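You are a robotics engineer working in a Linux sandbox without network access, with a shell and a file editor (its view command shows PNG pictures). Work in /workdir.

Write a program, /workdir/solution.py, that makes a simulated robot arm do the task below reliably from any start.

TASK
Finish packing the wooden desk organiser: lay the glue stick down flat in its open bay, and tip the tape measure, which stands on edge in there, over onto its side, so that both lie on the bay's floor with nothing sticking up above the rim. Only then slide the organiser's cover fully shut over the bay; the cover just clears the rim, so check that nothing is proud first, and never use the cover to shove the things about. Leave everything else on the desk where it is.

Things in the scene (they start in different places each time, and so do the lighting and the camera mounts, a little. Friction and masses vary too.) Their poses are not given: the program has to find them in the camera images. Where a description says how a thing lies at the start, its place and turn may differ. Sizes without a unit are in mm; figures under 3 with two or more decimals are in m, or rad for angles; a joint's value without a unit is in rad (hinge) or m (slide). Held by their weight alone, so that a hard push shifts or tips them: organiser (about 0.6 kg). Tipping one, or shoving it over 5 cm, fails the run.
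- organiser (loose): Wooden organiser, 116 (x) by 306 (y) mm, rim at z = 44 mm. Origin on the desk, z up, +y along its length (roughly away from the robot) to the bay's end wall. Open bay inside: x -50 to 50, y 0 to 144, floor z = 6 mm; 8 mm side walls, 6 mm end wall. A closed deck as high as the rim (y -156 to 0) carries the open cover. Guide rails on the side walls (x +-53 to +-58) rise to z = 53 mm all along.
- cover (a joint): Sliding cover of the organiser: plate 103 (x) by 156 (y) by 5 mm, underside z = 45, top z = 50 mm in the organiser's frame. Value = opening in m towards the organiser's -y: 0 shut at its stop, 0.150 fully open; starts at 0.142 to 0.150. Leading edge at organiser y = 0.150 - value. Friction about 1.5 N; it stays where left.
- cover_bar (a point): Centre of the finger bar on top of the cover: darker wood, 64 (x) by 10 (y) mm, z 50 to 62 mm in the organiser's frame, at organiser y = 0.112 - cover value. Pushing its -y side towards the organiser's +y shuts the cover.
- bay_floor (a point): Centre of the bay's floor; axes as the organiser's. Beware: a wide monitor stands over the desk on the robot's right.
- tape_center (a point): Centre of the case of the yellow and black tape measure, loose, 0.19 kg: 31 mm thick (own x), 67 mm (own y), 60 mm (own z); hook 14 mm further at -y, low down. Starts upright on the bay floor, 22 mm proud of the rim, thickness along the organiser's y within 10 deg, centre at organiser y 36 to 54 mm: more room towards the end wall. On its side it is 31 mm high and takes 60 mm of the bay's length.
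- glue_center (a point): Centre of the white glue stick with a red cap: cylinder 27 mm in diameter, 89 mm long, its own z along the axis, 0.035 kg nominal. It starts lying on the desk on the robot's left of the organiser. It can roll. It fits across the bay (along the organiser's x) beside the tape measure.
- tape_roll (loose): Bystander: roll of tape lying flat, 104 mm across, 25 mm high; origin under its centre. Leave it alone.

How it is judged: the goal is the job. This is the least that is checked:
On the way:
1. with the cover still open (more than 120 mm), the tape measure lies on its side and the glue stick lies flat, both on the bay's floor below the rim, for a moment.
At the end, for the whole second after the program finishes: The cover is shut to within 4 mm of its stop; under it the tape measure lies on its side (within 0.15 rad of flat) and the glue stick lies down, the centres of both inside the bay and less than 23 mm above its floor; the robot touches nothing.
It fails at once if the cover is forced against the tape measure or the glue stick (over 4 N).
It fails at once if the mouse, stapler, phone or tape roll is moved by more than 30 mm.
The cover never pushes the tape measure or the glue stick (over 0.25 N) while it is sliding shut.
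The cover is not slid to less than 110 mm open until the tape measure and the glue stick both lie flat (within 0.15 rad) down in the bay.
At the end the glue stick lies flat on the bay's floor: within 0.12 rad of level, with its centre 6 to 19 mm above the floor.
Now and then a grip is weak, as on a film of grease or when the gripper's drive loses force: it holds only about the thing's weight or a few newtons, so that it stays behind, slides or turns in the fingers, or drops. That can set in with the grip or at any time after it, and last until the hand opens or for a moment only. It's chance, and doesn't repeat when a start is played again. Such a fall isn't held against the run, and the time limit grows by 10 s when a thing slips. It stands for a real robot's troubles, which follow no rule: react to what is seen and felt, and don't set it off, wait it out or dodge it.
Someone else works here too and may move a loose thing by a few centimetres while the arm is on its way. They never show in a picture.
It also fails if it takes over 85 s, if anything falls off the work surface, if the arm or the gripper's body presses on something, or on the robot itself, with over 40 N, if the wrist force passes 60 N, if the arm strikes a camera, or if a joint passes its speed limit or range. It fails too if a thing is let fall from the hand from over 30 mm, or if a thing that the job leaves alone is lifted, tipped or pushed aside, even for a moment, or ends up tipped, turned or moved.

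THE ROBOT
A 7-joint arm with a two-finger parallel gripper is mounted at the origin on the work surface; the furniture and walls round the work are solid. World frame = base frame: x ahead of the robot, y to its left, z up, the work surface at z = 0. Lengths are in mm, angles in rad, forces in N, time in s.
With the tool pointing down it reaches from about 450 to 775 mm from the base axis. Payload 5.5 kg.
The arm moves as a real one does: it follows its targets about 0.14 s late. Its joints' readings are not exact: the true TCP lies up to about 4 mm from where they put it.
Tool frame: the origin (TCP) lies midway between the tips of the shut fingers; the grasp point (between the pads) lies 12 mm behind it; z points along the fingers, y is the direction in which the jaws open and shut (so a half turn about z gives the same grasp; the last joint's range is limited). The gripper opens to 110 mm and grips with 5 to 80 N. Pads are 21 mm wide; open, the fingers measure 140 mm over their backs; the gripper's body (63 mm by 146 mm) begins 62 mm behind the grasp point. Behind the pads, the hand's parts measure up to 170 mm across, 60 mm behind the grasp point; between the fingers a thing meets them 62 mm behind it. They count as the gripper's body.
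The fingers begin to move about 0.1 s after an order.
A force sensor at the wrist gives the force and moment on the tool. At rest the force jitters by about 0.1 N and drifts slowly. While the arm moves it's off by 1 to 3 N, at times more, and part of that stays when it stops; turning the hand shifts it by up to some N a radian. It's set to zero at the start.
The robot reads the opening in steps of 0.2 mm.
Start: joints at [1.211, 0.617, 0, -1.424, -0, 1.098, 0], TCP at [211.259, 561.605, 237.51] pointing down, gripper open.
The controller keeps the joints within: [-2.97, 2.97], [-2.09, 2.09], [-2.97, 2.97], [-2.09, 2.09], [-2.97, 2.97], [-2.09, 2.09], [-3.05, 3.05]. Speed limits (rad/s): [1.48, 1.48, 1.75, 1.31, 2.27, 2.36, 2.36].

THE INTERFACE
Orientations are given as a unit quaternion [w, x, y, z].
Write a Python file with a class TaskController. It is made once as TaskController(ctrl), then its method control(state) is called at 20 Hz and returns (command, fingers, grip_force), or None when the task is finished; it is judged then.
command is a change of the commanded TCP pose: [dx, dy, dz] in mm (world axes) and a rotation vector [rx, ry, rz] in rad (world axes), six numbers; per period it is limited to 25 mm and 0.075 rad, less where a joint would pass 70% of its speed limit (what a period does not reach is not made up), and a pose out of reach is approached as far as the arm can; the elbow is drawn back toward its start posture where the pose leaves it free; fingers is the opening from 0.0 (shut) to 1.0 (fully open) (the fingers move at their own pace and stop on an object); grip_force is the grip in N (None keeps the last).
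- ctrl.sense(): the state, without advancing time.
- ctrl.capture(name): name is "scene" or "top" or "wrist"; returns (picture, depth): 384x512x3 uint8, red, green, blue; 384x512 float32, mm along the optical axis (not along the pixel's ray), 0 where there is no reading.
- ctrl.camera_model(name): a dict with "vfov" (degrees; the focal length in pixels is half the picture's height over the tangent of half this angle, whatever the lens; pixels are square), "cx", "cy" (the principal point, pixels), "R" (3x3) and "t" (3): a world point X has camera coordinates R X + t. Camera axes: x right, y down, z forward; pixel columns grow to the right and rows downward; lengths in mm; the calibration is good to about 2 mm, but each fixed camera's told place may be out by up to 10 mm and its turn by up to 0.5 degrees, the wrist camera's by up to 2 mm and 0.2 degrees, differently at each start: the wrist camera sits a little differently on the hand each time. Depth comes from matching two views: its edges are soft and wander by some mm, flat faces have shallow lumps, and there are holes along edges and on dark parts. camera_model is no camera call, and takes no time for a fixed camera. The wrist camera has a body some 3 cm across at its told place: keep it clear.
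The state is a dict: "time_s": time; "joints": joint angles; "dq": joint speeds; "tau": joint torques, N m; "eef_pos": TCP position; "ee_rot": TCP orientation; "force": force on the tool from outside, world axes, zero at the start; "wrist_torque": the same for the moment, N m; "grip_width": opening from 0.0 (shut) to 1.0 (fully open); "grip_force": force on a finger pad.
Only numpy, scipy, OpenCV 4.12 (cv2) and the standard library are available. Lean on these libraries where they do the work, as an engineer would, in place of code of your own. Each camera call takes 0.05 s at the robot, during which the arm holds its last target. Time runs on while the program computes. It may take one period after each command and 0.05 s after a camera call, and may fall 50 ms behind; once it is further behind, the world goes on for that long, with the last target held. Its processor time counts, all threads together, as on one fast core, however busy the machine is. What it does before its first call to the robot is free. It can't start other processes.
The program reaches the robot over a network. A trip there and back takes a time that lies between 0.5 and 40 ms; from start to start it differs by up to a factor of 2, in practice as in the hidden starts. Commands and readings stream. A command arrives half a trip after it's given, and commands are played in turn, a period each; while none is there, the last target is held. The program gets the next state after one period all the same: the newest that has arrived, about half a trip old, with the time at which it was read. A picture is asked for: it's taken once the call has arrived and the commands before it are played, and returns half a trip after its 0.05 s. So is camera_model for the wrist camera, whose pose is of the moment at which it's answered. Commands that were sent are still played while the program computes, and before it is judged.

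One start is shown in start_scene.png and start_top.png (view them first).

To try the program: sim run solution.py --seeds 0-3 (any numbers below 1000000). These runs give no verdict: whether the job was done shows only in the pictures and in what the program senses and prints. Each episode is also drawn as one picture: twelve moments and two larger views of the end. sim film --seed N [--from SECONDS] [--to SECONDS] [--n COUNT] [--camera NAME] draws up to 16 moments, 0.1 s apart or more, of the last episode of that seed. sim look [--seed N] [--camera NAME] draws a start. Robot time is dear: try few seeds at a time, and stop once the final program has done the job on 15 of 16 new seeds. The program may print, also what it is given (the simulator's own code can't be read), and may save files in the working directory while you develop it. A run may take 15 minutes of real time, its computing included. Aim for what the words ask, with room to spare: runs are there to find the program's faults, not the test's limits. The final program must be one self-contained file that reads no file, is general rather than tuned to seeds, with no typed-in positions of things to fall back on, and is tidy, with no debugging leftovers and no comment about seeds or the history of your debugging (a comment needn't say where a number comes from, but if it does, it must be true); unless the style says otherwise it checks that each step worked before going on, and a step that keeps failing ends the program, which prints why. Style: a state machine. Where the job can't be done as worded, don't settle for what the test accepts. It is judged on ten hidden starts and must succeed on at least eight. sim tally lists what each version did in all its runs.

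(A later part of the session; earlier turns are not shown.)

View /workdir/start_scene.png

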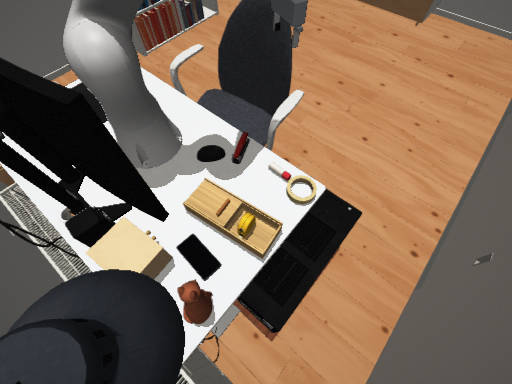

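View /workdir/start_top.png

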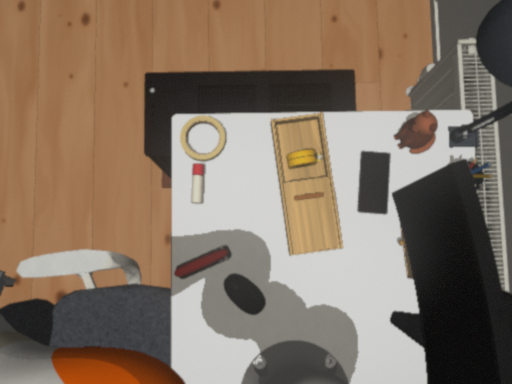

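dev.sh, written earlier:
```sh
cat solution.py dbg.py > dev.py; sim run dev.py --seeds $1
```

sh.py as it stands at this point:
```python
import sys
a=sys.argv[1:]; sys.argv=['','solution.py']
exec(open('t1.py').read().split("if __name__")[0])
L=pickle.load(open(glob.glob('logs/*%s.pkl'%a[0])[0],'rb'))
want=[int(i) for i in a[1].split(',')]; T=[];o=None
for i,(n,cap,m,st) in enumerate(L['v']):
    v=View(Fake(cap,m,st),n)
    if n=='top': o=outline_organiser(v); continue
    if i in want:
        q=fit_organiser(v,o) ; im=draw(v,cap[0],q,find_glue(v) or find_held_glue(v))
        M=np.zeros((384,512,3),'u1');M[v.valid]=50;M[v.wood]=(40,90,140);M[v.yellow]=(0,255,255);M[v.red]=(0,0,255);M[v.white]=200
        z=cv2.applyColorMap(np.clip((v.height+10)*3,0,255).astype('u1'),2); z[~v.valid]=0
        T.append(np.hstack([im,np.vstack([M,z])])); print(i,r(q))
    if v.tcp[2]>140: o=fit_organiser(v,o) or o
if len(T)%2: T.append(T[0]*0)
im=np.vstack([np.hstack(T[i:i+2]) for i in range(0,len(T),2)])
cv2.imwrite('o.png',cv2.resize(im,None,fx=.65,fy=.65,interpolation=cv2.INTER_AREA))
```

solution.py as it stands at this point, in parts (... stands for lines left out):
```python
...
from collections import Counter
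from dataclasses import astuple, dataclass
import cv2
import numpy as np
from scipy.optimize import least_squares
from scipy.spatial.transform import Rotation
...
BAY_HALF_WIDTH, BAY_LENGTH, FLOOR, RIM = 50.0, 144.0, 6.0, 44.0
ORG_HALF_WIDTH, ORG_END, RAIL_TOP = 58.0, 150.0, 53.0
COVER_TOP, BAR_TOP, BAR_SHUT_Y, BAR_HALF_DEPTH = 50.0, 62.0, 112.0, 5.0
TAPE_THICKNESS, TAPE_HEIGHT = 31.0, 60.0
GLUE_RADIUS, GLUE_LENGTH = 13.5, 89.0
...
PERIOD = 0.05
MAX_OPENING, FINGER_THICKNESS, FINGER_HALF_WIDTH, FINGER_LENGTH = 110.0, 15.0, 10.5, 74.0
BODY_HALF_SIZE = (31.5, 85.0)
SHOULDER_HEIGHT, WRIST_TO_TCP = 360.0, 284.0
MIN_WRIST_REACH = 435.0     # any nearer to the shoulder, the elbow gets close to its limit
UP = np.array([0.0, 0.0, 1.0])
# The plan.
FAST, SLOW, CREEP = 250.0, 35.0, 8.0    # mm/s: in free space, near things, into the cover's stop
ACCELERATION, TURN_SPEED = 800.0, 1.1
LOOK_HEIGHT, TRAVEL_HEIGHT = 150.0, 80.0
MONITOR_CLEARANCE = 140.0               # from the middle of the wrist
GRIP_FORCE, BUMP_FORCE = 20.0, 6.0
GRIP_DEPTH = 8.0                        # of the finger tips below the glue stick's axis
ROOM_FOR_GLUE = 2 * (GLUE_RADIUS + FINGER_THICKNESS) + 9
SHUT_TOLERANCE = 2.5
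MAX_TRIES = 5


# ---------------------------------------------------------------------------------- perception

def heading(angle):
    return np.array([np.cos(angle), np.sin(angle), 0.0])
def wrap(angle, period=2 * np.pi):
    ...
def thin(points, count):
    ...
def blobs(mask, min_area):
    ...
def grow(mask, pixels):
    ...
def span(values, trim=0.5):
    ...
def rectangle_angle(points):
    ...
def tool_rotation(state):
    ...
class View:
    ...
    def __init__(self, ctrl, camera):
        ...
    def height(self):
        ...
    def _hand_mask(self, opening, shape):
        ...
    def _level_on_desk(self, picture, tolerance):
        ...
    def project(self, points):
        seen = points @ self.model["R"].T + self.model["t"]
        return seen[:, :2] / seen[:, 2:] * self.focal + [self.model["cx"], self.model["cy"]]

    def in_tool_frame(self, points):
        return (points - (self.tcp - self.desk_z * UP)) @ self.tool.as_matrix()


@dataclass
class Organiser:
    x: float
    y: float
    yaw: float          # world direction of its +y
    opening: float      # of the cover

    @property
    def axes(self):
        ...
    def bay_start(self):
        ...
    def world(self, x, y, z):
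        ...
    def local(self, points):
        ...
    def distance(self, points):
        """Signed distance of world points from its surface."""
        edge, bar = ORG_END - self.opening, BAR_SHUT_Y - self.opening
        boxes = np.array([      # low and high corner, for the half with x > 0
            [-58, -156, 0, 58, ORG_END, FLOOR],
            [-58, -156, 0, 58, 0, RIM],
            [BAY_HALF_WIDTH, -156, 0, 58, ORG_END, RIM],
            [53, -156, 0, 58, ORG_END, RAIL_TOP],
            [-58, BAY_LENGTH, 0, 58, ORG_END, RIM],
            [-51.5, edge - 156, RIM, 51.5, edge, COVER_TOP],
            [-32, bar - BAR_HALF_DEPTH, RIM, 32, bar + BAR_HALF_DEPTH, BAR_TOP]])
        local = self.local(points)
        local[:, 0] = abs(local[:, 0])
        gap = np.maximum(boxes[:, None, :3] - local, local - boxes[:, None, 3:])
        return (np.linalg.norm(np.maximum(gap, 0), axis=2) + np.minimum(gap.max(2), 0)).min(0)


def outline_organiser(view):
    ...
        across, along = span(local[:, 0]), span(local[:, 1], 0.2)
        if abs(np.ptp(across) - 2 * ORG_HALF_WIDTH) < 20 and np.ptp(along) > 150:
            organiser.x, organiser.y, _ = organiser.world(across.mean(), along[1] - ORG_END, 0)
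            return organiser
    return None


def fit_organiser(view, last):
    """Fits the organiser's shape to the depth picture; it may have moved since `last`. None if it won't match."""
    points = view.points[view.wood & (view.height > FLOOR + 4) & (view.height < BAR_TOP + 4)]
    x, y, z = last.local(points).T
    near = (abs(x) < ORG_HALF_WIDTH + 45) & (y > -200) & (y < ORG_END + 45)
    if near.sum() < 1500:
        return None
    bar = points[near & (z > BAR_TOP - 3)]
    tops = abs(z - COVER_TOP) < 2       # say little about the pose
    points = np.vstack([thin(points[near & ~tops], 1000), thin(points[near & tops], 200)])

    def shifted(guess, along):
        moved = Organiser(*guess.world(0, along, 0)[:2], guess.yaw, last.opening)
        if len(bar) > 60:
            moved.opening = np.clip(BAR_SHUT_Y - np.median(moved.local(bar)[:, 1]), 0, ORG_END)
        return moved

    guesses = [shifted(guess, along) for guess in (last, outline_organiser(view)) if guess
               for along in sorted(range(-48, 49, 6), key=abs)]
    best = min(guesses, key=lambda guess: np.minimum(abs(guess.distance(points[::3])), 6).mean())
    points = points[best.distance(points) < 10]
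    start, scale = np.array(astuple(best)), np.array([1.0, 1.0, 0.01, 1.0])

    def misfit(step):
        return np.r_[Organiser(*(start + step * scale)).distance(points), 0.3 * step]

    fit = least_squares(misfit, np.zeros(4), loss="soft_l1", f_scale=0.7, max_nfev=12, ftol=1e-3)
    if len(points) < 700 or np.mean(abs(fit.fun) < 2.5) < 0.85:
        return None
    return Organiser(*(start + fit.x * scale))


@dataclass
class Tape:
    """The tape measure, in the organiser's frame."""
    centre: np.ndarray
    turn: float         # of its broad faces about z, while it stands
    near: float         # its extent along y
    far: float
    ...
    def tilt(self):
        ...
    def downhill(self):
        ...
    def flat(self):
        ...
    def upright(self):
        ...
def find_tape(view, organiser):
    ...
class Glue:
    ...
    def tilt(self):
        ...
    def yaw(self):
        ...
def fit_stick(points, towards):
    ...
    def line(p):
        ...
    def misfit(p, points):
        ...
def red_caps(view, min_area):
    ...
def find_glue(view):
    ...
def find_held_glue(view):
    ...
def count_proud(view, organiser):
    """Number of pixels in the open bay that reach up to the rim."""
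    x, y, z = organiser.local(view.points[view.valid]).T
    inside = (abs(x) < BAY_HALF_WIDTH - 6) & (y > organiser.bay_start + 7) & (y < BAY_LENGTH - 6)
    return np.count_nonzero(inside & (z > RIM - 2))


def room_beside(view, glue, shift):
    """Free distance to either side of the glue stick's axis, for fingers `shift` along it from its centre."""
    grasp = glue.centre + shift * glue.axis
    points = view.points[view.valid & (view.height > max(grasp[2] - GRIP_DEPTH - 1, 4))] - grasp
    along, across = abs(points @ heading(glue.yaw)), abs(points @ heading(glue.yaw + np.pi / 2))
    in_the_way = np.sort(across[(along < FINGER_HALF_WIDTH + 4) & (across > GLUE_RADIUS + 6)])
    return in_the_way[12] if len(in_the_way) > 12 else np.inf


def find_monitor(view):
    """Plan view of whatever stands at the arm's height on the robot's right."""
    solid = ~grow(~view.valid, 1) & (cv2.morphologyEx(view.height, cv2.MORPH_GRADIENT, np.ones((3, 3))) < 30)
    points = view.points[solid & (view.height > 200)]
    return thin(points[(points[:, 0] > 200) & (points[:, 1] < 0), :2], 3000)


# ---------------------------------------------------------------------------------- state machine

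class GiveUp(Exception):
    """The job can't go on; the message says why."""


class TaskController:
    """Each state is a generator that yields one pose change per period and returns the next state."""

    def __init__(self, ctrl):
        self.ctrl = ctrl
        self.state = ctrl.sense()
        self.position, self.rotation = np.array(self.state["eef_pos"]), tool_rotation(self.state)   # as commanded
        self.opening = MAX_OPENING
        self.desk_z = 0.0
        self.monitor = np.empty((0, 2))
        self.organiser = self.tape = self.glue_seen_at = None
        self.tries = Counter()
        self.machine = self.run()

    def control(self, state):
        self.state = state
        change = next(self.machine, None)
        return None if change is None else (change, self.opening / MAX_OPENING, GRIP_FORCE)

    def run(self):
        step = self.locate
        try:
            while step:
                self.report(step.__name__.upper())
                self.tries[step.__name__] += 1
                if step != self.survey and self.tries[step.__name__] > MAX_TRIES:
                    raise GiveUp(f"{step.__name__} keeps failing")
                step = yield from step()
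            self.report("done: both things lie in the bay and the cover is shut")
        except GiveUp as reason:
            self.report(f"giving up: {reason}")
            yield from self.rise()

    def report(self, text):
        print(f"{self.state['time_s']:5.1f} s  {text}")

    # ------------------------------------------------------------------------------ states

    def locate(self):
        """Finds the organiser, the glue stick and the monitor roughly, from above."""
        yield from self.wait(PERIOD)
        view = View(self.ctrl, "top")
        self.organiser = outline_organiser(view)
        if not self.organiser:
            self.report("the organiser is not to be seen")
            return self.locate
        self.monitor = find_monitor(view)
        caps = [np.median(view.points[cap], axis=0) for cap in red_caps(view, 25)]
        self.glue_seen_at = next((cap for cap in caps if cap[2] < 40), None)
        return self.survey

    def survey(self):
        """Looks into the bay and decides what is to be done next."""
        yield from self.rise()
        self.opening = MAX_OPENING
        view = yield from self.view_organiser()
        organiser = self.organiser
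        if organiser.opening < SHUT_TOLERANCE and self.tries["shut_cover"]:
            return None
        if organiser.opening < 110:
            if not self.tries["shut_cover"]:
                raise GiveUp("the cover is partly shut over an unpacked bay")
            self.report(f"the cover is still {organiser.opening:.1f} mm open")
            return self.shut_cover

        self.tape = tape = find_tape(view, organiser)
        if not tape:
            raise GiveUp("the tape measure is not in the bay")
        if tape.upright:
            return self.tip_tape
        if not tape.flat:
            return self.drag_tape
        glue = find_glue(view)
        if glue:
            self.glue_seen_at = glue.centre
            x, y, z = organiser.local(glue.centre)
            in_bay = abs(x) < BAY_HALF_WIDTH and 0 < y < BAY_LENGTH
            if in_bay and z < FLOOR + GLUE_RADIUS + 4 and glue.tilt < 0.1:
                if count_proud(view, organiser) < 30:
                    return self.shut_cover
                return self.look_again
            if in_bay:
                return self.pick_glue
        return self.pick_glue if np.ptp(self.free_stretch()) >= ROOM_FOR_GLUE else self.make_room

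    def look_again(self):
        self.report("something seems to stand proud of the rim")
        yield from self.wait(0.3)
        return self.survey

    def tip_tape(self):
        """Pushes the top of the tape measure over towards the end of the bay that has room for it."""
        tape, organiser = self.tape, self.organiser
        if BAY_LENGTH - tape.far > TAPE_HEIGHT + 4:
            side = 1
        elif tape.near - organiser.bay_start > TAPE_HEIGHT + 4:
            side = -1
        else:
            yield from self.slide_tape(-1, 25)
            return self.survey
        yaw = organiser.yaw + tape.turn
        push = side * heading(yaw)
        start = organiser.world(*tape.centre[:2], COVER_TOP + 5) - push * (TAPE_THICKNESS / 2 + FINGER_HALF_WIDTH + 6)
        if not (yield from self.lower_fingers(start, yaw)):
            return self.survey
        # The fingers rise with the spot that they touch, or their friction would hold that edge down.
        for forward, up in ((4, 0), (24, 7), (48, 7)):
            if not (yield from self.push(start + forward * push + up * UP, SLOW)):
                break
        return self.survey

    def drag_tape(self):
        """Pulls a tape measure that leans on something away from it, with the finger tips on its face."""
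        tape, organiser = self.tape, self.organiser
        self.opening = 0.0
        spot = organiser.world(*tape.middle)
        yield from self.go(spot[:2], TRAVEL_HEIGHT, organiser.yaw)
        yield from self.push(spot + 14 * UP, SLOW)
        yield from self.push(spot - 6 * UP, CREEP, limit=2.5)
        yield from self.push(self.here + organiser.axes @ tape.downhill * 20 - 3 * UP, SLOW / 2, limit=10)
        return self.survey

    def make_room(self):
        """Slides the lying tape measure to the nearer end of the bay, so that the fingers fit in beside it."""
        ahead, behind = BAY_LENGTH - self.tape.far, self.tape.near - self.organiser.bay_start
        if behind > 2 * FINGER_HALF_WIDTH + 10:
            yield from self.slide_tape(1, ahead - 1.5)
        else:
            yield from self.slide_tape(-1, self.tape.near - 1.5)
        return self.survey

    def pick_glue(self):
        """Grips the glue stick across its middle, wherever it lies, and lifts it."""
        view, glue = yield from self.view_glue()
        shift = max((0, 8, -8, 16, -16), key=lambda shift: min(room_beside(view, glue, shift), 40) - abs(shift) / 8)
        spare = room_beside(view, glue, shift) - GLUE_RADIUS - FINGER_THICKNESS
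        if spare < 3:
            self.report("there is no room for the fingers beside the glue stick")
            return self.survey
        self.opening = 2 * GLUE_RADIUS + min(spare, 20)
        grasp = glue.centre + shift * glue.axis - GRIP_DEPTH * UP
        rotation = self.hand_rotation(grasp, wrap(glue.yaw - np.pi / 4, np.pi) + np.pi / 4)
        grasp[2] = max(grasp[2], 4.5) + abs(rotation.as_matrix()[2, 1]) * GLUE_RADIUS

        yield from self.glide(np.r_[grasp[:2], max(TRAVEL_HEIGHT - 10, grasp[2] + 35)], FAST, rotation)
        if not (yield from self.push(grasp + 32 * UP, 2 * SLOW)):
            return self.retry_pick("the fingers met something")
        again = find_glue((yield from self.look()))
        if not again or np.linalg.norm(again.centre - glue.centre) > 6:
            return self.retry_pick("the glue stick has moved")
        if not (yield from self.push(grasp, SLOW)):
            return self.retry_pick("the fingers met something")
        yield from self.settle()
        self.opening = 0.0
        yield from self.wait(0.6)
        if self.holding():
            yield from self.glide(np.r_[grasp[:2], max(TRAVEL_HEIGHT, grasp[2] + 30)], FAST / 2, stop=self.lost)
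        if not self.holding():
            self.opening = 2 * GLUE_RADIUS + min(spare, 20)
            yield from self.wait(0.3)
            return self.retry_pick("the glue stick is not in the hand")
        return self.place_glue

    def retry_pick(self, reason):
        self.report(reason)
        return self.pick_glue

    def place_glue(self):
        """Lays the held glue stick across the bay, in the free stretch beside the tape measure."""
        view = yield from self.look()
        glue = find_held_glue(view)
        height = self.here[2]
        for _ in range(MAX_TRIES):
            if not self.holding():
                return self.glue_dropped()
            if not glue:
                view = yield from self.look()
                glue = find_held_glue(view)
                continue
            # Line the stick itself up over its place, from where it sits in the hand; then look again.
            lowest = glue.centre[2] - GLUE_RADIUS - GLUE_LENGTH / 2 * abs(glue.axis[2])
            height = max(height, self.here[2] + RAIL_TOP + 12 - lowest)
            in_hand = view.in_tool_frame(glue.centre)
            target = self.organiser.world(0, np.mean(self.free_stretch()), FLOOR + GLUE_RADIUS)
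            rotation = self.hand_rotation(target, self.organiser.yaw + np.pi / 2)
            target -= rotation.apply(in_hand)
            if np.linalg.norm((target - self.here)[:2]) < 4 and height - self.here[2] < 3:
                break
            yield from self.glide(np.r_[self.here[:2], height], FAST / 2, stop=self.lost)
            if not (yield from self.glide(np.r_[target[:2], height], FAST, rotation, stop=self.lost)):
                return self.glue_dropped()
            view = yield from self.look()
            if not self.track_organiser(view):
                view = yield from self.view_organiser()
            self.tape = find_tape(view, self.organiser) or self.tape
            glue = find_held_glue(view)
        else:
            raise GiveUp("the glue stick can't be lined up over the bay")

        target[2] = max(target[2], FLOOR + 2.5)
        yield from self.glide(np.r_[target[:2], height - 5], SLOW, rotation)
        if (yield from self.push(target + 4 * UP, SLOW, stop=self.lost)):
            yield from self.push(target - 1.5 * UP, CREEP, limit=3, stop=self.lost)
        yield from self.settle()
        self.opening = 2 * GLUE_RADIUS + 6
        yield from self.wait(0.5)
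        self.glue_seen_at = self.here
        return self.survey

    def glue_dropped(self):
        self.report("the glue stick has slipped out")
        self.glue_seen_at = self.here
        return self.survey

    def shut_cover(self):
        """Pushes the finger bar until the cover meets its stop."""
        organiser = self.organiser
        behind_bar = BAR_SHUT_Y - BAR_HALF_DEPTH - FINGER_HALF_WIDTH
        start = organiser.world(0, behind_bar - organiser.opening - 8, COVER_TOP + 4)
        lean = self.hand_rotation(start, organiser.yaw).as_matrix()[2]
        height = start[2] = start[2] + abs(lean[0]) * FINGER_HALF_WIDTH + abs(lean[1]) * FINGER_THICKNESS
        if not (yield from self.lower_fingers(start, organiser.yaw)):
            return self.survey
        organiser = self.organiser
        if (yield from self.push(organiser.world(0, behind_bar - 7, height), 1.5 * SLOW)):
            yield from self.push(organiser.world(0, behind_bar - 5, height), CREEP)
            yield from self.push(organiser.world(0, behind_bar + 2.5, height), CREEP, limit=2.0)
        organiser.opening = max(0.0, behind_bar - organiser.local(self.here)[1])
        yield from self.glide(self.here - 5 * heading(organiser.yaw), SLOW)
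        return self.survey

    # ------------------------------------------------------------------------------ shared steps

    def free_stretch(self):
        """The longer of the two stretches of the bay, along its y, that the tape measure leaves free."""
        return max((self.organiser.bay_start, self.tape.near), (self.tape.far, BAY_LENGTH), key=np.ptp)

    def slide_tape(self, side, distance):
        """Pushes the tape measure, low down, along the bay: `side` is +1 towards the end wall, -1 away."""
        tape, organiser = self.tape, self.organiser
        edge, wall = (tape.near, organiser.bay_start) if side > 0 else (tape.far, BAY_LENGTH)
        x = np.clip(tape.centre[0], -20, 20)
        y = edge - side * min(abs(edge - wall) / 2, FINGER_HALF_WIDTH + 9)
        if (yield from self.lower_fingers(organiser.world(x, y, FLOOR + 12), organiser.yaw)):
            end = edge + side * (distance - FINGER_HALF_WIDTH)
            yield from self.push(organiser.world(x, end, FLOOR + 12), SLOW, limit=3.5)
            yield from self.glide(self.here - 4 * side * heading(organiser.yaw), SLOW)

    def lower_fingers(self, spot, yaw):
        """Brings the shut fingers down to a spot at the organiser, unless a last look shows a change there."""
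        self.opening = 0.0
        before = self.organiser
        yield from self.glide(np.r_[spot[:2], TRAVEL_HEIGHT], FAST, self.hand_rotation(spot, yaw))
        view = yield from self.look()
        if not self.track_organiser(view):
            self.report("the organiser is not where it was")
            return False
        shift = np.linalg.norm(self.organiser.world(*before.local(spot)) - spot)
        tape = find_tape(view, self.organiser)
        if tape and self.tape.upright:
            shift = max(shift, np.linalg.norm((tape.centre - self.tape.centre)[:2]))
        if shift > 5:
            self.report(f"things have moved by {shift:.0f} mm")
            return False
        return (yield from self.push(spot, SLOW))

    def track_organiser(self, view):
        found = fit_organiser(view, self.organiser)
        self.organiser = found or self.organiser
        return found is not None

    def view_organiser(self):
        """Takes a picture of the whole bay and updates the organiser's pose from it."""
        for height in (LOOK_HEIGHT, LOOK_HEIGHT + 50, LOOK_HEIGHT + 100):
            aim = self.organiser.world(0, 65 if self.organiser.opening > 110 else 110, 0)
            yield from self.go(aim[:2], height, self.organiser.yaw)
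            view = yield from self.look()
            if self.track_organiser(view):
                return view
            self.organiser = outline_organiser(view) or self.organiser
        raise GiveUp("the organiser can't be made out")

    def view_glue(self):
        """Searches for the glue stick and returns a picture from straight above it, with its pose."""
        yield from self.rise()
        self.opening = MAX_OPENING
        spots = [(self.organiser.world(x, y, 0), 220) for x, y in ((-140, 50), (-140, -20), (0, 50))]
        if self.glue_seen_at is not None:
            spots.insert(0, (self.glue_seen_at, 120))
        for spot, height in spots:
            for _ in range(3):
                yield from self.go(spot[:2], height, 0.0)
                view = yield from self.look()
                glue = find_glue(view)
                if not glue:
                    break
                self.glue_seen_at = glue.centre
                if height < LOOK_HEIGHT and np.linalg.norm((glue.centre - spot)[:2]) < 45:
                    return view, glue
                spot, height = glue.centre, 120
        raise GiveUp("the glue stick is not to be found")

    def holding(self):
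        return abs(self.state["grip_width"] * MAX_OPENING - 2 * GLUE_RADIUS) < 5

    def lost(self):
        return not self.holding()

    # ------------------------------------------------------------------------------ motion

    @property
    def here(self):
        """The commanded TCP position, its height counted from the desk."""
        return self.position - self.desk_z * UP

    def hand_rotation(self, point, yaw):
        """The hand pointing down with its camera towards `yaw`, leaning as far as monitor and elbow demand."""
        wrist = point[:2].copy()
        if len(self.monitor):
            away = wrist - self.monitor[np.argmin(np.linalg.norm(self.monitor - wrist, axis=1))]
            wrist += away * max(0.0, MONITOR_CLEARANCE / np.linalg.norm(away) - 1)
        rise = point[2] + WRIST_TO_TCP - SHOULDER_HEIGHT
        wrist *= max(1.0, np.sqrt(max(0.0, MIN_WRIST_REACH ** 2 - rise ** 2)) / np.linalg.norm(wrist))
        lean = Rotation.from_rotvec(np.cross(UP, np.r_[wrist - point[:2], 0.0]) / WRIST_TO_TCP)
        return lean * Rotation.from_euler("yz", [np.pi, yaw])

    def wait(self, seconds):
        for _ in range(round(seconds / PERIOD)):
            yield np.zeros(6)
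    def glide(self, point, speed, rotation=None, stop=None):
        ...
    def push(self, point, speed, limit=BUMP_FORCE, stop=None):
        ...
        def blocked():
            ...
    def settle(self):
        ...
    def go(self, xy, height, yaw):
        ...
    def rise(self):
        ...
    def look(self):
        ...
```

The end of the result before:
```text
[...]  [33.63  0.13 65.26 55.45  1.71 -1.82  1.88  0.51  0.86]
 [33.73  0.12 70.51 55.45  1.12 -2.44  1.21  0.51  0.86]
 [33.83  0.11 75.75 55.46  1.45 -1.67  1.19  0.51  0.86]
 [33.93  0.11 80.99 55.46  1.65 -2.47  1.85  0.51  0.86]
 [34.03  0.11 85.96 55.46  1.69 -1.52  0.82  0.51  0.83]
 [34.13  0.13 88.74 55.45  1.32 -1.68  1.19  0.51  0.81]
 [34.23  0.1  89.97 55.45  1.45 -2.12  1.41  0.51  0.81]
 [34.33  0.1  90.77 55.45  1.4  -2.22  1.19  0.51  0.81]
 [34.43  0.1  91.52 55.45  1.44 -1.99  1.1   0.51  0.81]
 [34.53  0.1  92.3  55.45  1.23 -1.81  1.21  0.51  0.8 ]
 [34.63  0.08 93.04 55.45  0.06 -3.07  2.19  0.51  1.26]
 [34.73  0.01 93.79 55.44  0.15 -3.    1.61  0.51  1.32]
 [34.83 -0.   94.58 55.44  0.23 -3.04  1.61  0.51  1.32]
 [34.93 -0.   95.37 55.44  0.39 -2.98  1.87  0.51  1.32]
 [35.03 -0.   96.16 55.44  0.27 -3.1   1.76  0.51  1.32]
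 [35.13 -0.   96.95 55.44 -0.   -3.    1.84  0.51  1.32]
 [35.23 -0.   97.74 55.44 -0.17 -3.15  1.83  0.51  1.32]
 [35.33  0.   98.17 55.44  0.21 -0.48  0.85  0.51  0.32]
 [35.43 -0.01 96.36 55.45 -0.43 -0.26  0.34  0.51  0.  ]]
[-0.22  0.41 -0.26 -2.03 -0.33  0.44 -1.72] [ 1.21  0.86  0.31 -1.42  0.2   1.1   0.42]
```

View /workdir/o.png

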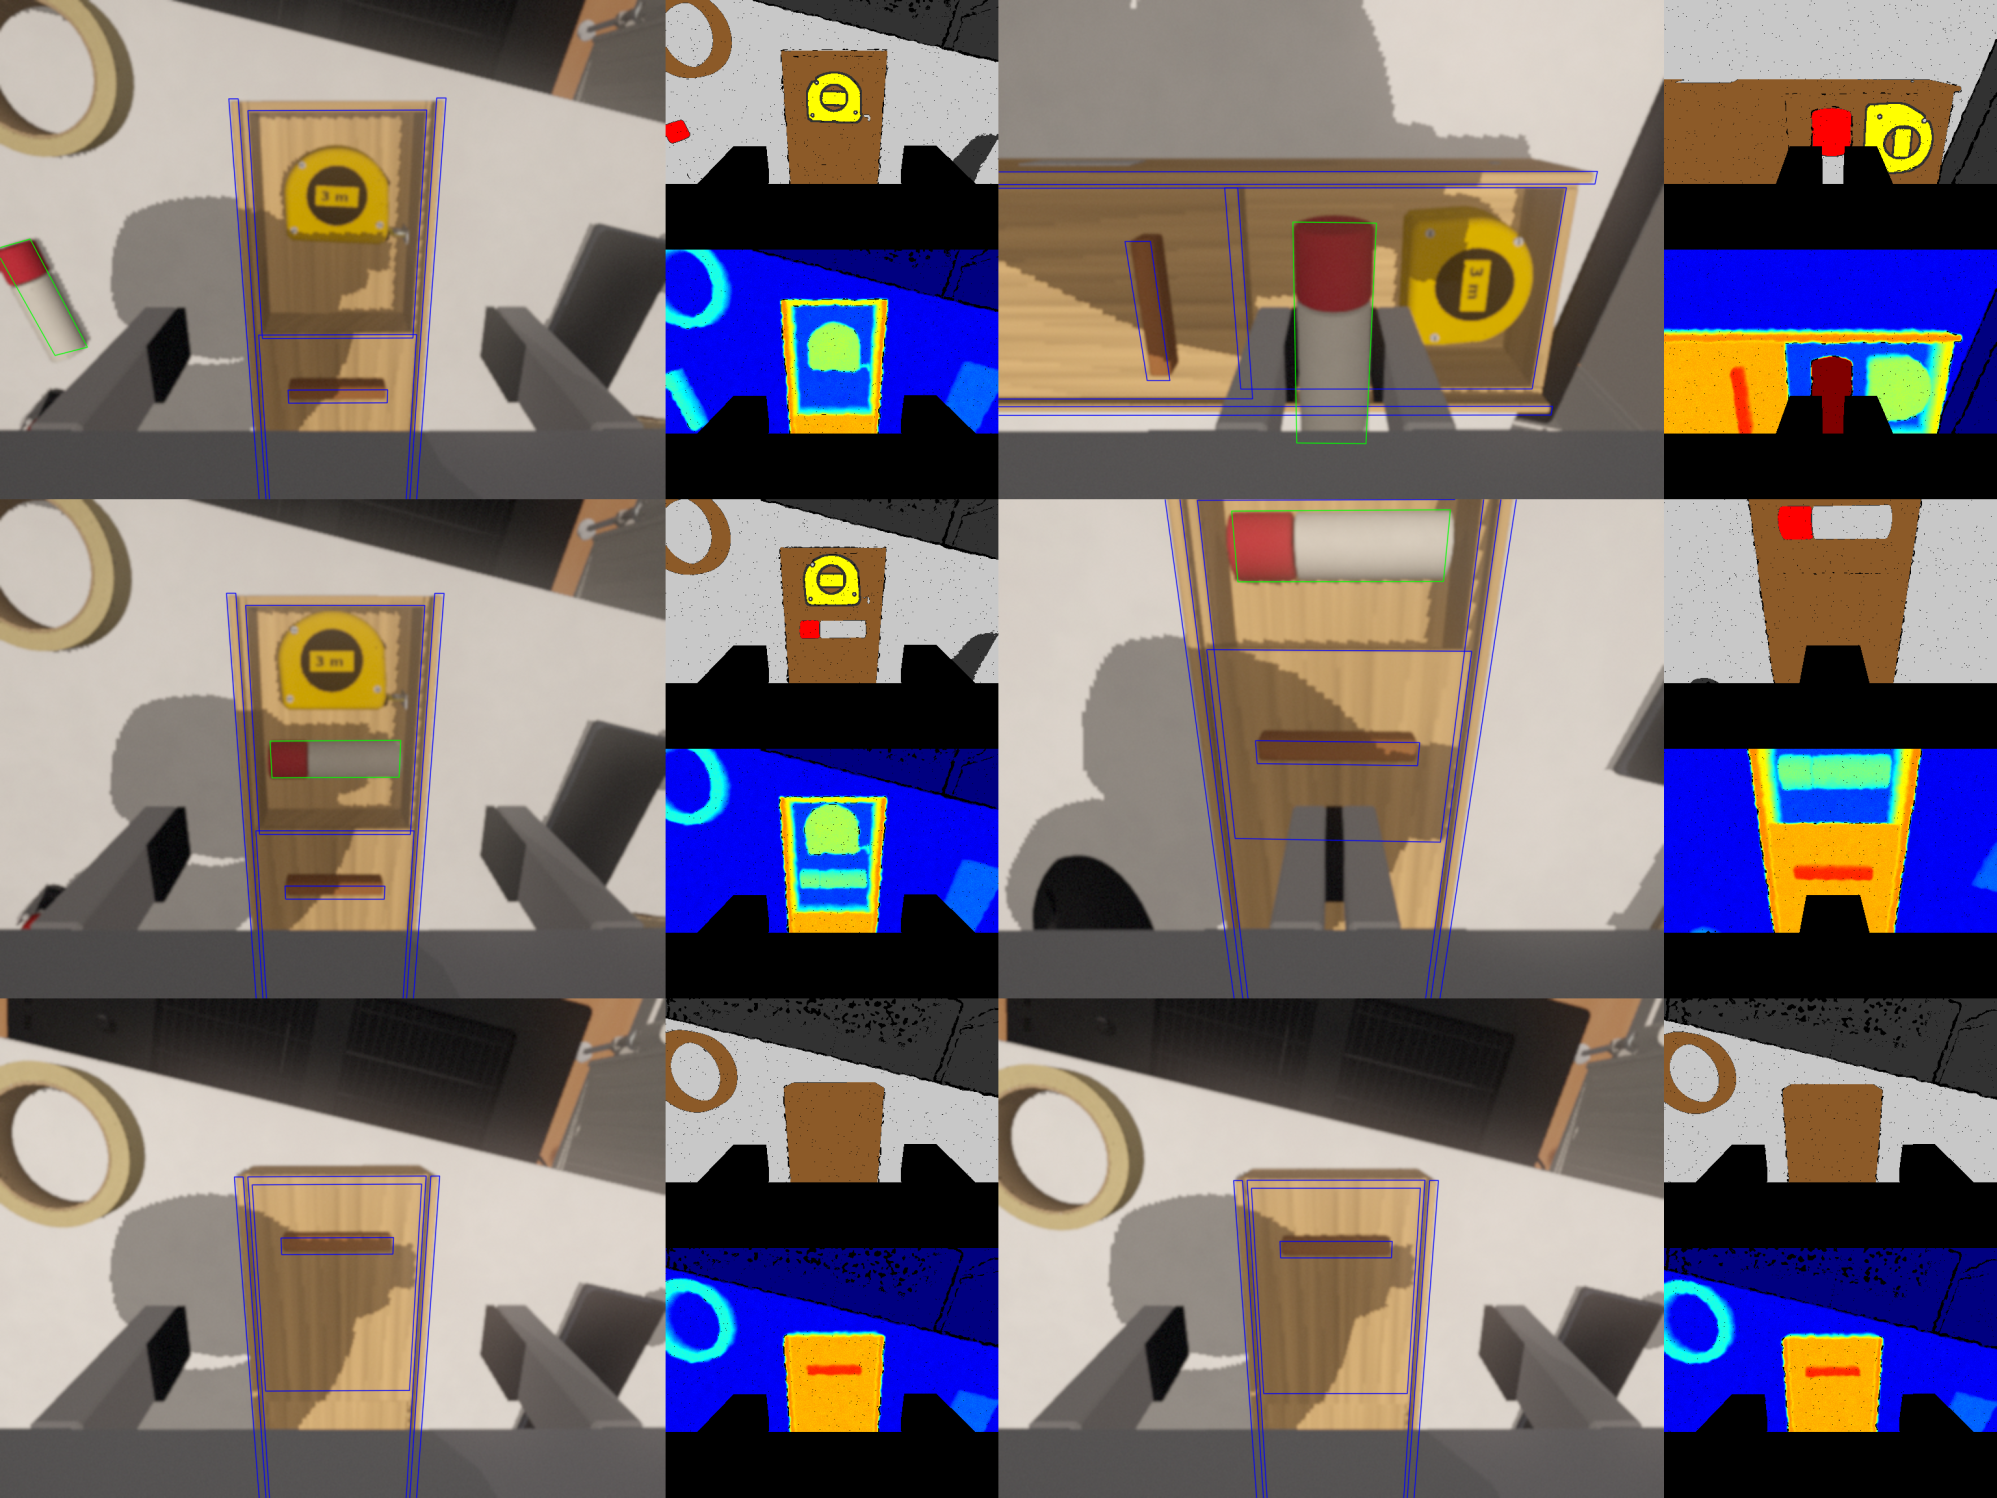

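```bash
cd /workdir; python3 - <<'E'
s=open('solution.py').read()
def rep(a,b,new):
    global s
    i=s.index(a); j=s.index(b,i); s=s[:i]+new+s[j:]
def sub(a,b):
    global s
    assert s.count(a)==1,(a,s.count(a)); s=s.replace(a,b)
sub('''        boxes = np.array([      # low and high corner, for the half with x > 0
            [-58, -156, 0, 58, ORG_END, FLOOR],
            [-58, -156, 0, 58, 0, RIM],''','''        hidden = edge if edge > 30 else 0.0     # what the cover hides counts as solid
        boxes = np.array([      # low and high corner, for the half with x > 0
            [-58, -156, 0, 58, ORG_END, FLOOR],
            [-58, -156, 0, 58, hidden, RIM],''')
rep('def fit_organiser','@dataclass\nclass Tape','''def fit_organiser(view, last, whole):
    """Fits the organiser's shape to the depth picture; it may have moved since `last`. None if it won't match.

    Only a picture of the `whole` bay tells a slid cover from a moved organiser; in others the opening is kept.
    """
    points = view.points[view.wood & (view.height > FLOOR + 4) & (view.height < BAR_TOP + 4)]
    x, y, z = last.local(points).T
    near = (abs(x) < ORG_HALF_WIDTH + 45) & (y > -200) & (y < ORG_END + 45)
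    if near.sum() < 1500:
        return None
    bar = points[near & (z > BAR_TOP - 3)]
    tops = abs(z - COVER_TOP) < 2       # say little about the pose
    points = np.vstack([thin(points[near & ~tops], 1000), thin(points[near & tops], 200)])

    def shifted(guess, along):
        moved = Organiser(*guess.world(0, along, 0)[:2], guess.yaw, last.opening)
        if whole and len(bar) > 60:
            moved.opening = np.clip(BAR_SHUT_Y - np.median(moved.local(bar)[:, 1]), 0, ORG_END)
        return moved

    guesses = [shifted(guess, along) for guess in (last, whole and outline_organiser(view)) if guess
               for along in sorted(range(-48, 49, 4), key=abs)]
    best = min(guesses, key=lambda guess: np.minimum(abs(guess.distance(points[::3])), 6).mean())
    points = points[best.distance(points) < (10 if whole else 30)]
    start, scale = np.array(astuple(best)), np.array([1.0, 1.0, 0.01, 1.0 if whole else 0.0])

    def misfit(step):
        return np.r_[Organiser(*(start + step * scale)).distance(points), 0.3 * step]

    fit = least_squares(misfit, np.zeros(4), loss="soft_l1", f_scale=0.7, max_nfev=12, ftol=1e-3)
    if len(points) < 700 or np.mean(abs(fit.fun) < 2.5) < 0.8:
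        return None
    return Organiser(*(start + fit.x * scale))


''')
rep('def room_beside','def find_monitor','''def room_around(view, point, direction, half_width, skip):
    """Free distance from a finger tip's `point`, against and along a level direction, in a lane `half_width` wide.

    The first `skip` mm belong to the thing that is to be gripped.
    """
    points = view.points[view.valid & (view.height > max(point[2] - 1, 4))] - point
    lane = points[abs(points @ np.cross(UP, direction)) < half_width] @ direction
    sides = (np.sort(side[side > skip]) for side in (-lane, lane))
    return np.array([side[12] if len(side) > 12 else np.inf for side in sides])


def room_beside(view, glue, shift, half_width=FINGER_HALF_WIDTH + 4):
    """Free distance to the right and left of the glue stick's axis, `shift` along it from its centre."""
    tips = glue.centre + shift * glue.axis - GRIP_DEPTH * UP
    return room_around(view, tips, heading(glue.yaw + np.pi / 2), half_width, GLUE_RADIUS + 5)


''')
sub('''        self.organiser = self.tape = self.glue_seen_at = None
''','''        self.organiser = self.tape = None
        self.glue_seen_at = None        # where to look for it first
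        self.glue_rest = None           # TCP position and rotation with which it was taken from the desk
''')
sub('''        return self.pick_glue if np.ptp(self.free_stretch()) >= ROOM_FOR_GLUE else self.make_room
''','''        wanted = ROOM_FOR_GLUE + (0 if self.tries["make_room"] else 8)
        return self.pick_glue if np.ptp(self.free_stretch()) >= wanted else self.make_room
''')
sub("FINGER_THICKNESS) + 9","FINGER_THICKNESS) + 8")
rep('    def pick_glue','    # ------------------------------------------------------------------------------ shared','''    def pick_glue(self):
        """Grips the glue stick across, as near its middle as there is room, wherever it lies, and lifts it."""
        view, glue = yield from self.view_glue()
        spare = {shift: min(room_beside(view, glue, shift)) - GLUE_RADIUS - FINGER_THICKNESS
                 for shift in range(-32, 33, 8)}
        shift = max(spare, key=lambda shift: min(spare[shift], 9) - abs(shift) / 6)
        if spare[shift] < 4:
            self.report("there is no room for the fingers beside the glue stick")
            return self.free_glue
        opening = 2 * GLUE_RADIUS + min(spare[shift], 20)
        if not (yield from self.grip(glue, glue.centre + shift * glue.axis, glue.yaw, opening)):
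            return self.pick_glue
        if glue.centre[2] < GLUE_RADIUS + 3:
            self.glue_rest = self.here, self.rotation
        yield from self.glide(np.r_[self.here[:2], max(TRAVEL_HEIGHT, self.here[2] + 30)], FAST / 2)
        return self.place_glue if self.holding() else self.glue_slipped()

    def free_glue(self):
        """Takes a glue stick that lies too close to something by its ends and moves it towards the open side."""
        view, glue = yield from self.view_glue()
        right, left = room_beside(view, glue, 0, GLUE_LENGTH / 2)
        away = np.sign(left - right or 1) * heading(glue.yaw + np.pi / 2)
        distance = np.clip((max(left, right) - min(left, right, 30)) / 2, 0, 30)
        grasp = glue.centre + 3 * away
        spare = min(room_around(view, grasp - GRIP_DEPTH * UP, heading(glue.yaw), FINGER_HALF_WIDTH + 1,
                                GLUE_LENGTH / 2 + 5)) - GLUE_LENGTH / 2 - FINGER_THICKNESS
        if spare < 4 or glue.tilt > 0.15:
            self.report("there is no room for the fingers at its ends either")
            return self.survey
        opening = GLUE_LENGTH + min(spare, 14)
        if (yield from self.grip(glue, grasp, glue.yaw + np.pi / 2, opening)):
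            spot = self.here + distance * away
            yield from self.push(self.here + 3 * UP, SLOW)
            yield from self.push(spot + 3 * UP, SLOW)
            yield from self.set_down(spot, opening)
        return self.pick_glue

    def place_glue(self):
        """Lays the held glue stick across the bay, in the free stretch beside the tape measure."""
        view = yield from self.look()
        over_bay = False
        for _ in range(MAX_TRIES):
            if self.lost():
                return self.glue_slipped()
            glue = find_held_glue(view)
            if not glue:
                view = yield from self.look()
                continue
            if not self.tape.flat or np.ptp(self.free_stretch()) < ROOM_FOR_GLUE - 3:
                self.report("the tape measure is in the way")
                return self.put_glue_back
            target, rotation, droop = self.plan_placing(view, glue)
            lowest = glue.centre[2] - GLUE_RADIUS - GLUE_LENGTH / 2 * abs(glue.axis[2])
            hover = np.r_[target[:2], max(TRAVEL_HEIGHT, self.here[2] + RAIL_TOP + 12 - lowest)]
            if over_bay and np.linalg.norm((hover - self.here)[:2]) < 4:
                break
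            yield from self.glide(np.r_[self.here[:2], hover[2]], FAST / 2, stop=self.lost)
            if not (yield from self.glide(hover, FAST, rotation, stop=self.lost)):
                return self.glue_slipped()
            view = yield from self.look()
            over_bay = self.organiser_stayed(view)
            if not over_bay:
                view = yield from self.view_organiser()
            self.tape = find_tape(view, self.organiser) or self.tape
        else:
            self.report("the glue stick can't be lined up over the bay")
            return self.put_glue_back

        yield from self.glide(hover - 5 * UP, SLOW, rotation)
        if not (yield from self.push(target + (droop + 4) * UP, SLOW, stop=self.lost)) and self.holding():
            self.report("the way down into the bay is blocked")
            yield from self.rise()
            return self.place_glue
        yield from self.set_down(target, 2 * GLUE_RADIUS + 6)
        return self.survey

    def plan_placing(self, view, glue):
        """TCP position and rotation that lay the stick down as it sits in the hand, and how far an end still droops."""
        centre, axis = view.in_tool_frame(glue.centre), view.tool.inv().apply(glue.axis)
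        spot = self.organiser.world(0, np.mean(self.free_stretch()), FLOOR + GLUE_RADIUS)
        yaw = self.organiser.yaw + np.pi / 2
        rotation = self.hand_rotation(spot, yaw, pitch=np.clip(np.arcsin(axis[2]), -0.35, 0.35))
        target = spot - rotation.apply(centre)
        target[2] = max(target[2], FLOOR + 2.5 + finger_dip(rotation, 2 * GLUE_RADIUS))
        return target, rotation, GLUE_LENGTH / 2 * abs(rotation.apply(axis)[2])

    def put_glue_back(self):
        """Frees the hand by laying the glue stick on the desk where it came from."""
        spot, rotation = self.glue_rest
        yield from self.glide(np.r_[spot[:2], self.here[2]], FAST, rotation, stop=self.lost)
        if self.lost():
            return self.glue_slipped()
        yield from self.push(spot + 5 * UP, SLOW)
        yield from self.set_down(spot, 2 * GLUE_RADIUS + 8)
        return self.survey

    def shut_cover(self):
        """Pushes the finger bar until the cover meets its stop."""
        organiser = self.organiser
        start = organiser.world(0, BAR_SHUT_Y - organiser.opening - BAR_HALF_DEPTH - FINGER_HALF_WIDTH - 8, COVER_TOP)
        rotation = self.hand_rotation(start, organiser.yaw)
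        height = start[2] = COVER_TOP + 3.5 + finger_dip(rotation, 0.0)
        if not (yield from self.lower_fingers(start, organiser.yaw)):
            return self.survey
        # Leaning fingers meet the bar's upper edge a little early.
        overhang = max(0.0, rotation.apply(-UP) @ heading(organiser.yaw)) * (BAR_TOP - height)
        shut = BAR_SHUT_Y - BAR_HALF_DEPTH - FINGER_HALF_WIDTH - overhang
        organiser = self.organiser
        if (yield from self.push(organiser.world(0, shut - 7, height), 1.5 * SLOW)):
            yield from self.push(organiser.world(0, shut - 2, height), CREEP)
            yield from self.push(organiser.world(0, shut + 1.5, height), CREEP, limit=1.0)
        yield from self.settle()
        organiser.opening = max(0.0, shut - organiser.local(self.here)[1])
        yield from self.glide(self.here - 5 * heading(organiser.yaw), SLOW)
        return self.survey

''')
sub('''            yield from self.push(organiser.world(x, end, FLOOR + 12), SLOW, limit=3.5)
''','''            yield from self.push(organiser.world(x, end, FLOOR + 12), SLOW, limit=4.0)
            yield from self.settle()
''')
sub("ahead - 1.5","ahead - 2.5");sub("self.tape.near - 1.5","self.tape.near - 2.5")
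rep('    def lower_fingers','    def view_glue','''    def lower_fingers(self, spot, yaw):
        """Brings the shut fingers down to a spot at the organiser, unless a last look shows a change there."""
        self.opening = 0.0
        yield from self.glide(np.r_[spot[:2], TRAVEL_HEIGHT], FAST, self.hand_rotation(spot, yaw))
        view = yield from self.look()
        if not self.organiser_stayed(view):
            return False
        tape = find_tape(view, self.organiser) if self.tape.upright else None
        if tape and np.linalg.norm((tape.centre - self.tape.centre)[:2]) > 4:
            self.report("the tape measure has moved")
            return False
        return (yield from self.push(spot, SLOW))

    def grip(self, glue, point, yaw, opening):
        """Lowers the fingers round a point of the glue stick, looking once more on the way, and shuts them."""
        self.opening = opening
        tips = point - GRIP_DEPTH * UP
        rotation = self.hand_rotation(tips, wrap(yaw - np.pi / 4, np.pi) + np.pi / 4)
        tips[2] = max(tips[2], 3.0 + finger_dip(rotation, opening), 4.5)
        yield from self.glide(np.r_[tips[:2], max(TRAVEL_HEIGHT - 10, tips[2] + 35)], FAST, rotation)
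        if (yield from self.push(tips + 32 * UP, 1.5 * SLOW)):
            again = find_glue((yield from self.look()))
            if not again or np.linalg.norm(again.centre - glue.centre) > 5:
                self.report("the glue stick has moved")
                return False
            if (yield from self.push(tips, SLOW)):
                yield from self.settle()
                self.opening = 0.0
                yield from self.wait(0.6)
                if self.width > GLUE_RADIUS:
                    return True
                self.report("the fingers shut on nothing")
                return False
        self.report("the fingers met something")
        return False

    def set_down(self, spot, opening):
        """Creeps down until the glue stick rests, and lets it go."""
        yield from self.push(spot - 1.5 * UP, CREEP, limit=3.0, stop=lambda: self.width < GLUE_RADIUS)
        yield from self.settle()
        self.opening = opening
        yield from self.wait(0.5)
        self.glue_seen_at = self.here

    def glue_slipped(self):
        self.report("the glue stick has slipped out")
        self.glue_seen_at = self.here
        over_organiser = abs(self.organiser.local(self.here)[0]) < ORG_HALF_WIDTH + GLUE_LENGTH / 2
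        return self.survey if over_organiser else self.pick_glue

    def organiser_stayed(self, view):
        """Refines the organiser's pose from a close picture; False if it is no longer where it was."""
        found = fit_organiser(view, self.organiser, whole=False)
        ends = (0, 0, 0), (0, BAY_LENGTH, 0)
        if found and max(np.linalg.norm(found.world(*end) - self.organiser.world(*end)) for end in ends) < 6:
            self.organiser = found
            return True
        self.report("the organiser is not where it was")
        return False

    def view_organiser(self):
        """Takes a picture of the whole bay and updates the organiser's pose from it."""
        height = LOOK_HEIGHT
        for _ in range(4):
            aim_y = 65 if self.organiser.opening > 110 else 110
            yield from self.go(self.organiser.world(0, aim_y, 0)[:2], height, self.organiser.yaw)
            view = yield from self.look()
            found = fit_organiser(view, self.organiser, whole=True)
            self.organiser = found or outline_organiser(view) or self.organiser
            if not found:
                height += 35
            elif np.linalg.norm(found.local(self.here)[:2] - [0, aim_y]) < 20:
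                return view
        raise GiveUp("the organiser can't be made out")

''')
rep('    def holding','    def lost','''    @property
    def width(self):
        return self.state["grip_width"] * MAX_OPENING

    def holding(self):
        return self.width > 2 * GLUE_RADIUS - 6

''')
sub('''    def hand_rotation(self, point, yaw):
        """The hand pointing down with its camera towards `yaw`, leaning as far as monitor and elbow demand."""
        wrist = point[:2].copy()
''','''    def hand_rotation(self, point, yaw, pitch=0.0):
        """The hand pointing down with its camera towards `yaw`, the wrist leaning back from there by `pitch`.

        It leans otherwise as far as is needed to keep off the monitor and out of the elbow's limit.
        """
        wrist = (point - WRIST_TO_TCP * pitch * heading(yaw))[:2]
''')
sub('''class GiveUp''','''def finger_dip(rotation, opening):
    """How far the lowest corner of the fingers lies below the TCP."""
    along_x, along_y, _ = abs(rotation.as_matrix()[2])
    return along_x * FINGER_HALF_WIDTH + along_y * (opening / 2 + FINGER_THICKNESS)


class GiveUp''')
sub("MAX_TRIES = 5","MAX_TRIES = 6")
open('solution.py','w').write(s)
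E
sed -i 's/def g(\*a):/def g(*a,**k):/; s/o=f(\*a);/o=f(*a,**k);/' dbg.py
sed -i 's/fit_organiser(v,o)/fit_organiser(v,o,v.tcp[2]>140)/g' sh.py
sh dev.sh 6-11 > out.txt; grep -v '#' out.txt
```

```text
seed 6: ran (42.45 s, 0.23 s of it while the program computed)
  peaks (forces smoothed over 0.04 s; joint_speed as a share of its limit): {'wrist_N': 37.04, 'joint_speed': 0.56}
  printed:
    ID 1799225416104360
      0.0 s  LOCATE
      0.1 s  SURVEY
      3.5 s  TIP_TAPE
      6.8 s  SURVEY
      7.9 s  MAKE_ROOM
     11.8 s  SURVEY
     13.3 s  PICK_GLUE
     19.2 s  the glue stick has slipped out
     19.2 s  PICK_GLUE
     24.1 s  PLACE_GLUE
     30.4 s  SURVEY
     33.7 s  SHUT_COVER
            stopped 39.5333 [ 0.11 94.56 54.69] [-2.12 -0.33  1.61]
     39.8 s  SURVEY
     41.0 s  done: both things lie in the bay and the cover is shut
seed 7: ran (35.77 s, 0.23 s of it while the program computed)
  peaks (forces smoothed over 0.04 s; joint_speed as a share of its limit): {'wrist_N': 9.56, 'joint_speed': 0.55}
  printed:
    ID 1799225416193025
      0.0 s  LOCATE
      0.1 s  SURVEY
      3.1 s  TIP_TAPE
      6.5 s  SURVEY
      7.6 s  MAKE_ROOM
     11.6 s  SURVEY
     13.1 s  PICK_GLUE
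     18.9 s  PLACE_GLUE
     24.2 s  SURVEY
     26.9 s  SHUT_COVER
            stopped 32.8583 [ 0.07 94.86 54.16] [-2.36 -0.2   1.11]
     33.1 s  SURVEY
     34.4 s  done: both things lie in the bay and the cover is shut
seed 8: ran (36.63 s, 0.28 s of it while the program computed)
  peaks (forces smoothed over 0.04 s; joint_speed as a share of its limit): {'wrist_N': 16.62, 'joint_speed': 0.54}; upsets: ['glue_stick was moved 16 mm at 1.7 s']
  printed:
    ID 1799225416105443
      0.0 s  LOCATE
      0.1 s  SURVEY
      3.3 s  TIP_TAPE
      6.6 s  SURVEY
      7.8 s  MAKE_ROOM
     11.8 s  SURVEY
     13.3 s  PICK_GLUE
     19.2 s  PLACE_GLUE
     24.9 s  SURVEY
     27.7 s  SHUT_COVER
            stopped 33.75 [ 0.08 95.58 55.1 ] [-2.29  0.12  2.  ]
     34.0 s  SURVEY
     35.2 s  done: both things lie in the bay and the cover is shut
seed 9: ran (53.78 s, 0.21 s of it while the program computed)
  peaks (forces smoothed over 0.04 s; joint_speed as a share of its limit): {'wrist_N': 41.9, 'joint_speed': 0.58}; upsets: ['glue_stick was moved 22 mm at 1.7 s']
  printed:
    ID 1799225416268338
      0.0 s  LOCATE
      0.1 s  SURVEY
      3.5 s  TIP_TAPE
      6.9 s  SURVEY
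      8.0 s  MAKE_ROOM
     11.8 s  SURVEY
     13.3 s  PICK_GLUE
     20.2 s  PLACE_GLUE
     26.6 s  SURVEY
     29.9 s  SHUT_COVER
            stopped 35.9 [ 0.12 95.45 56.81] [-2.79 -0.75  1.13]
     36.1 s  SURVEY
     37.4 s  the cover is still 14.2 mm open
     37.4 s  SHUT_COVER
            stopped 39.4583 [ 0.07 81.83 53.6 ] [-1.91 -0.92  2.95]
     39.9 s  SURVEY
     41.2 s  the cover is still 17.9 mm open
     41.2 s  SHUT_COVER
            stopped 44.5083 [ 0.02 96.37 53.53] [-3.36 -1.23  3.44]
     44.8 s  SURVEY
     46.0 s  the cover is still 17.8 mm open
     46.0 s  SHUT_COVER
     49.6 s  SURVEY
     52.4 s  done: both things lie in the bay and the cover is shut
seed 10: ran (39.43 s, 0.34 s of it while the program computed)
  peaks (forces smoothed over 0.04 s; joint_speed as a share of its limit): {'wrist_N': 41.97, 'joint_speed': 0.54}
  printed:
    ID 1799225445733592
      0.0 s  LOCATE
      0.1 s  SURVEY
      3.5 s  TIP_TAPE
      6.9 s  SURVEY
      8.0 s  MAKE_ROOM
     12.2 s  SURVEY
     13.7 s  PICK_GLUE
     19.5 s  PLACE_GLUE
     27.1 s  SURVEY
     30.4 s  SHUT_COVER
     36.8 s  SURVEY
     38.0 s  done: both things lie in the bay and the cover is shut
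seed 11: ran (36.88 s, 0.31 s of it while the program computed)
  peaks (forces smoothed over 0.04 s; joint_speed as a share of its limit): {'wrist_N': 2.5, 'joint_speed': 0.49}
  printed:
    ID 1799225448586578
      0.0 s  LOCATE
      0.1 s  SURVEY
      3.8 s  TIP_TAPE
      7.2 s  SURVEY
      8.3 s  MAKE_ROOM
     12.5 s  SURVEY
     14.0 s  PICK_GLUE
     19.5 s  PLACE_GLUE
     25.2 s  SURVEY
     27.9 s  SHUT_COVER
     34.2 s  SURVEY
     35.5 s  done: both things lie in the bay and the cover is shut
seed 6 drawn, picture: /workdir/pics/film_26_6.png
seed 7 drawn, picture: /workdir/pics/film_26_7.png
seed 8 drawn, picture: /workdir/pics/film_26_8.png
seed 9 drawn, picture: /workdir/pics/film_26_9.png
seed 10 drawn, picture: /workdir/pics/film_26_10.png
seed 11 drawn, picture: /workdir/pics/film_26_11.png
6 run
```

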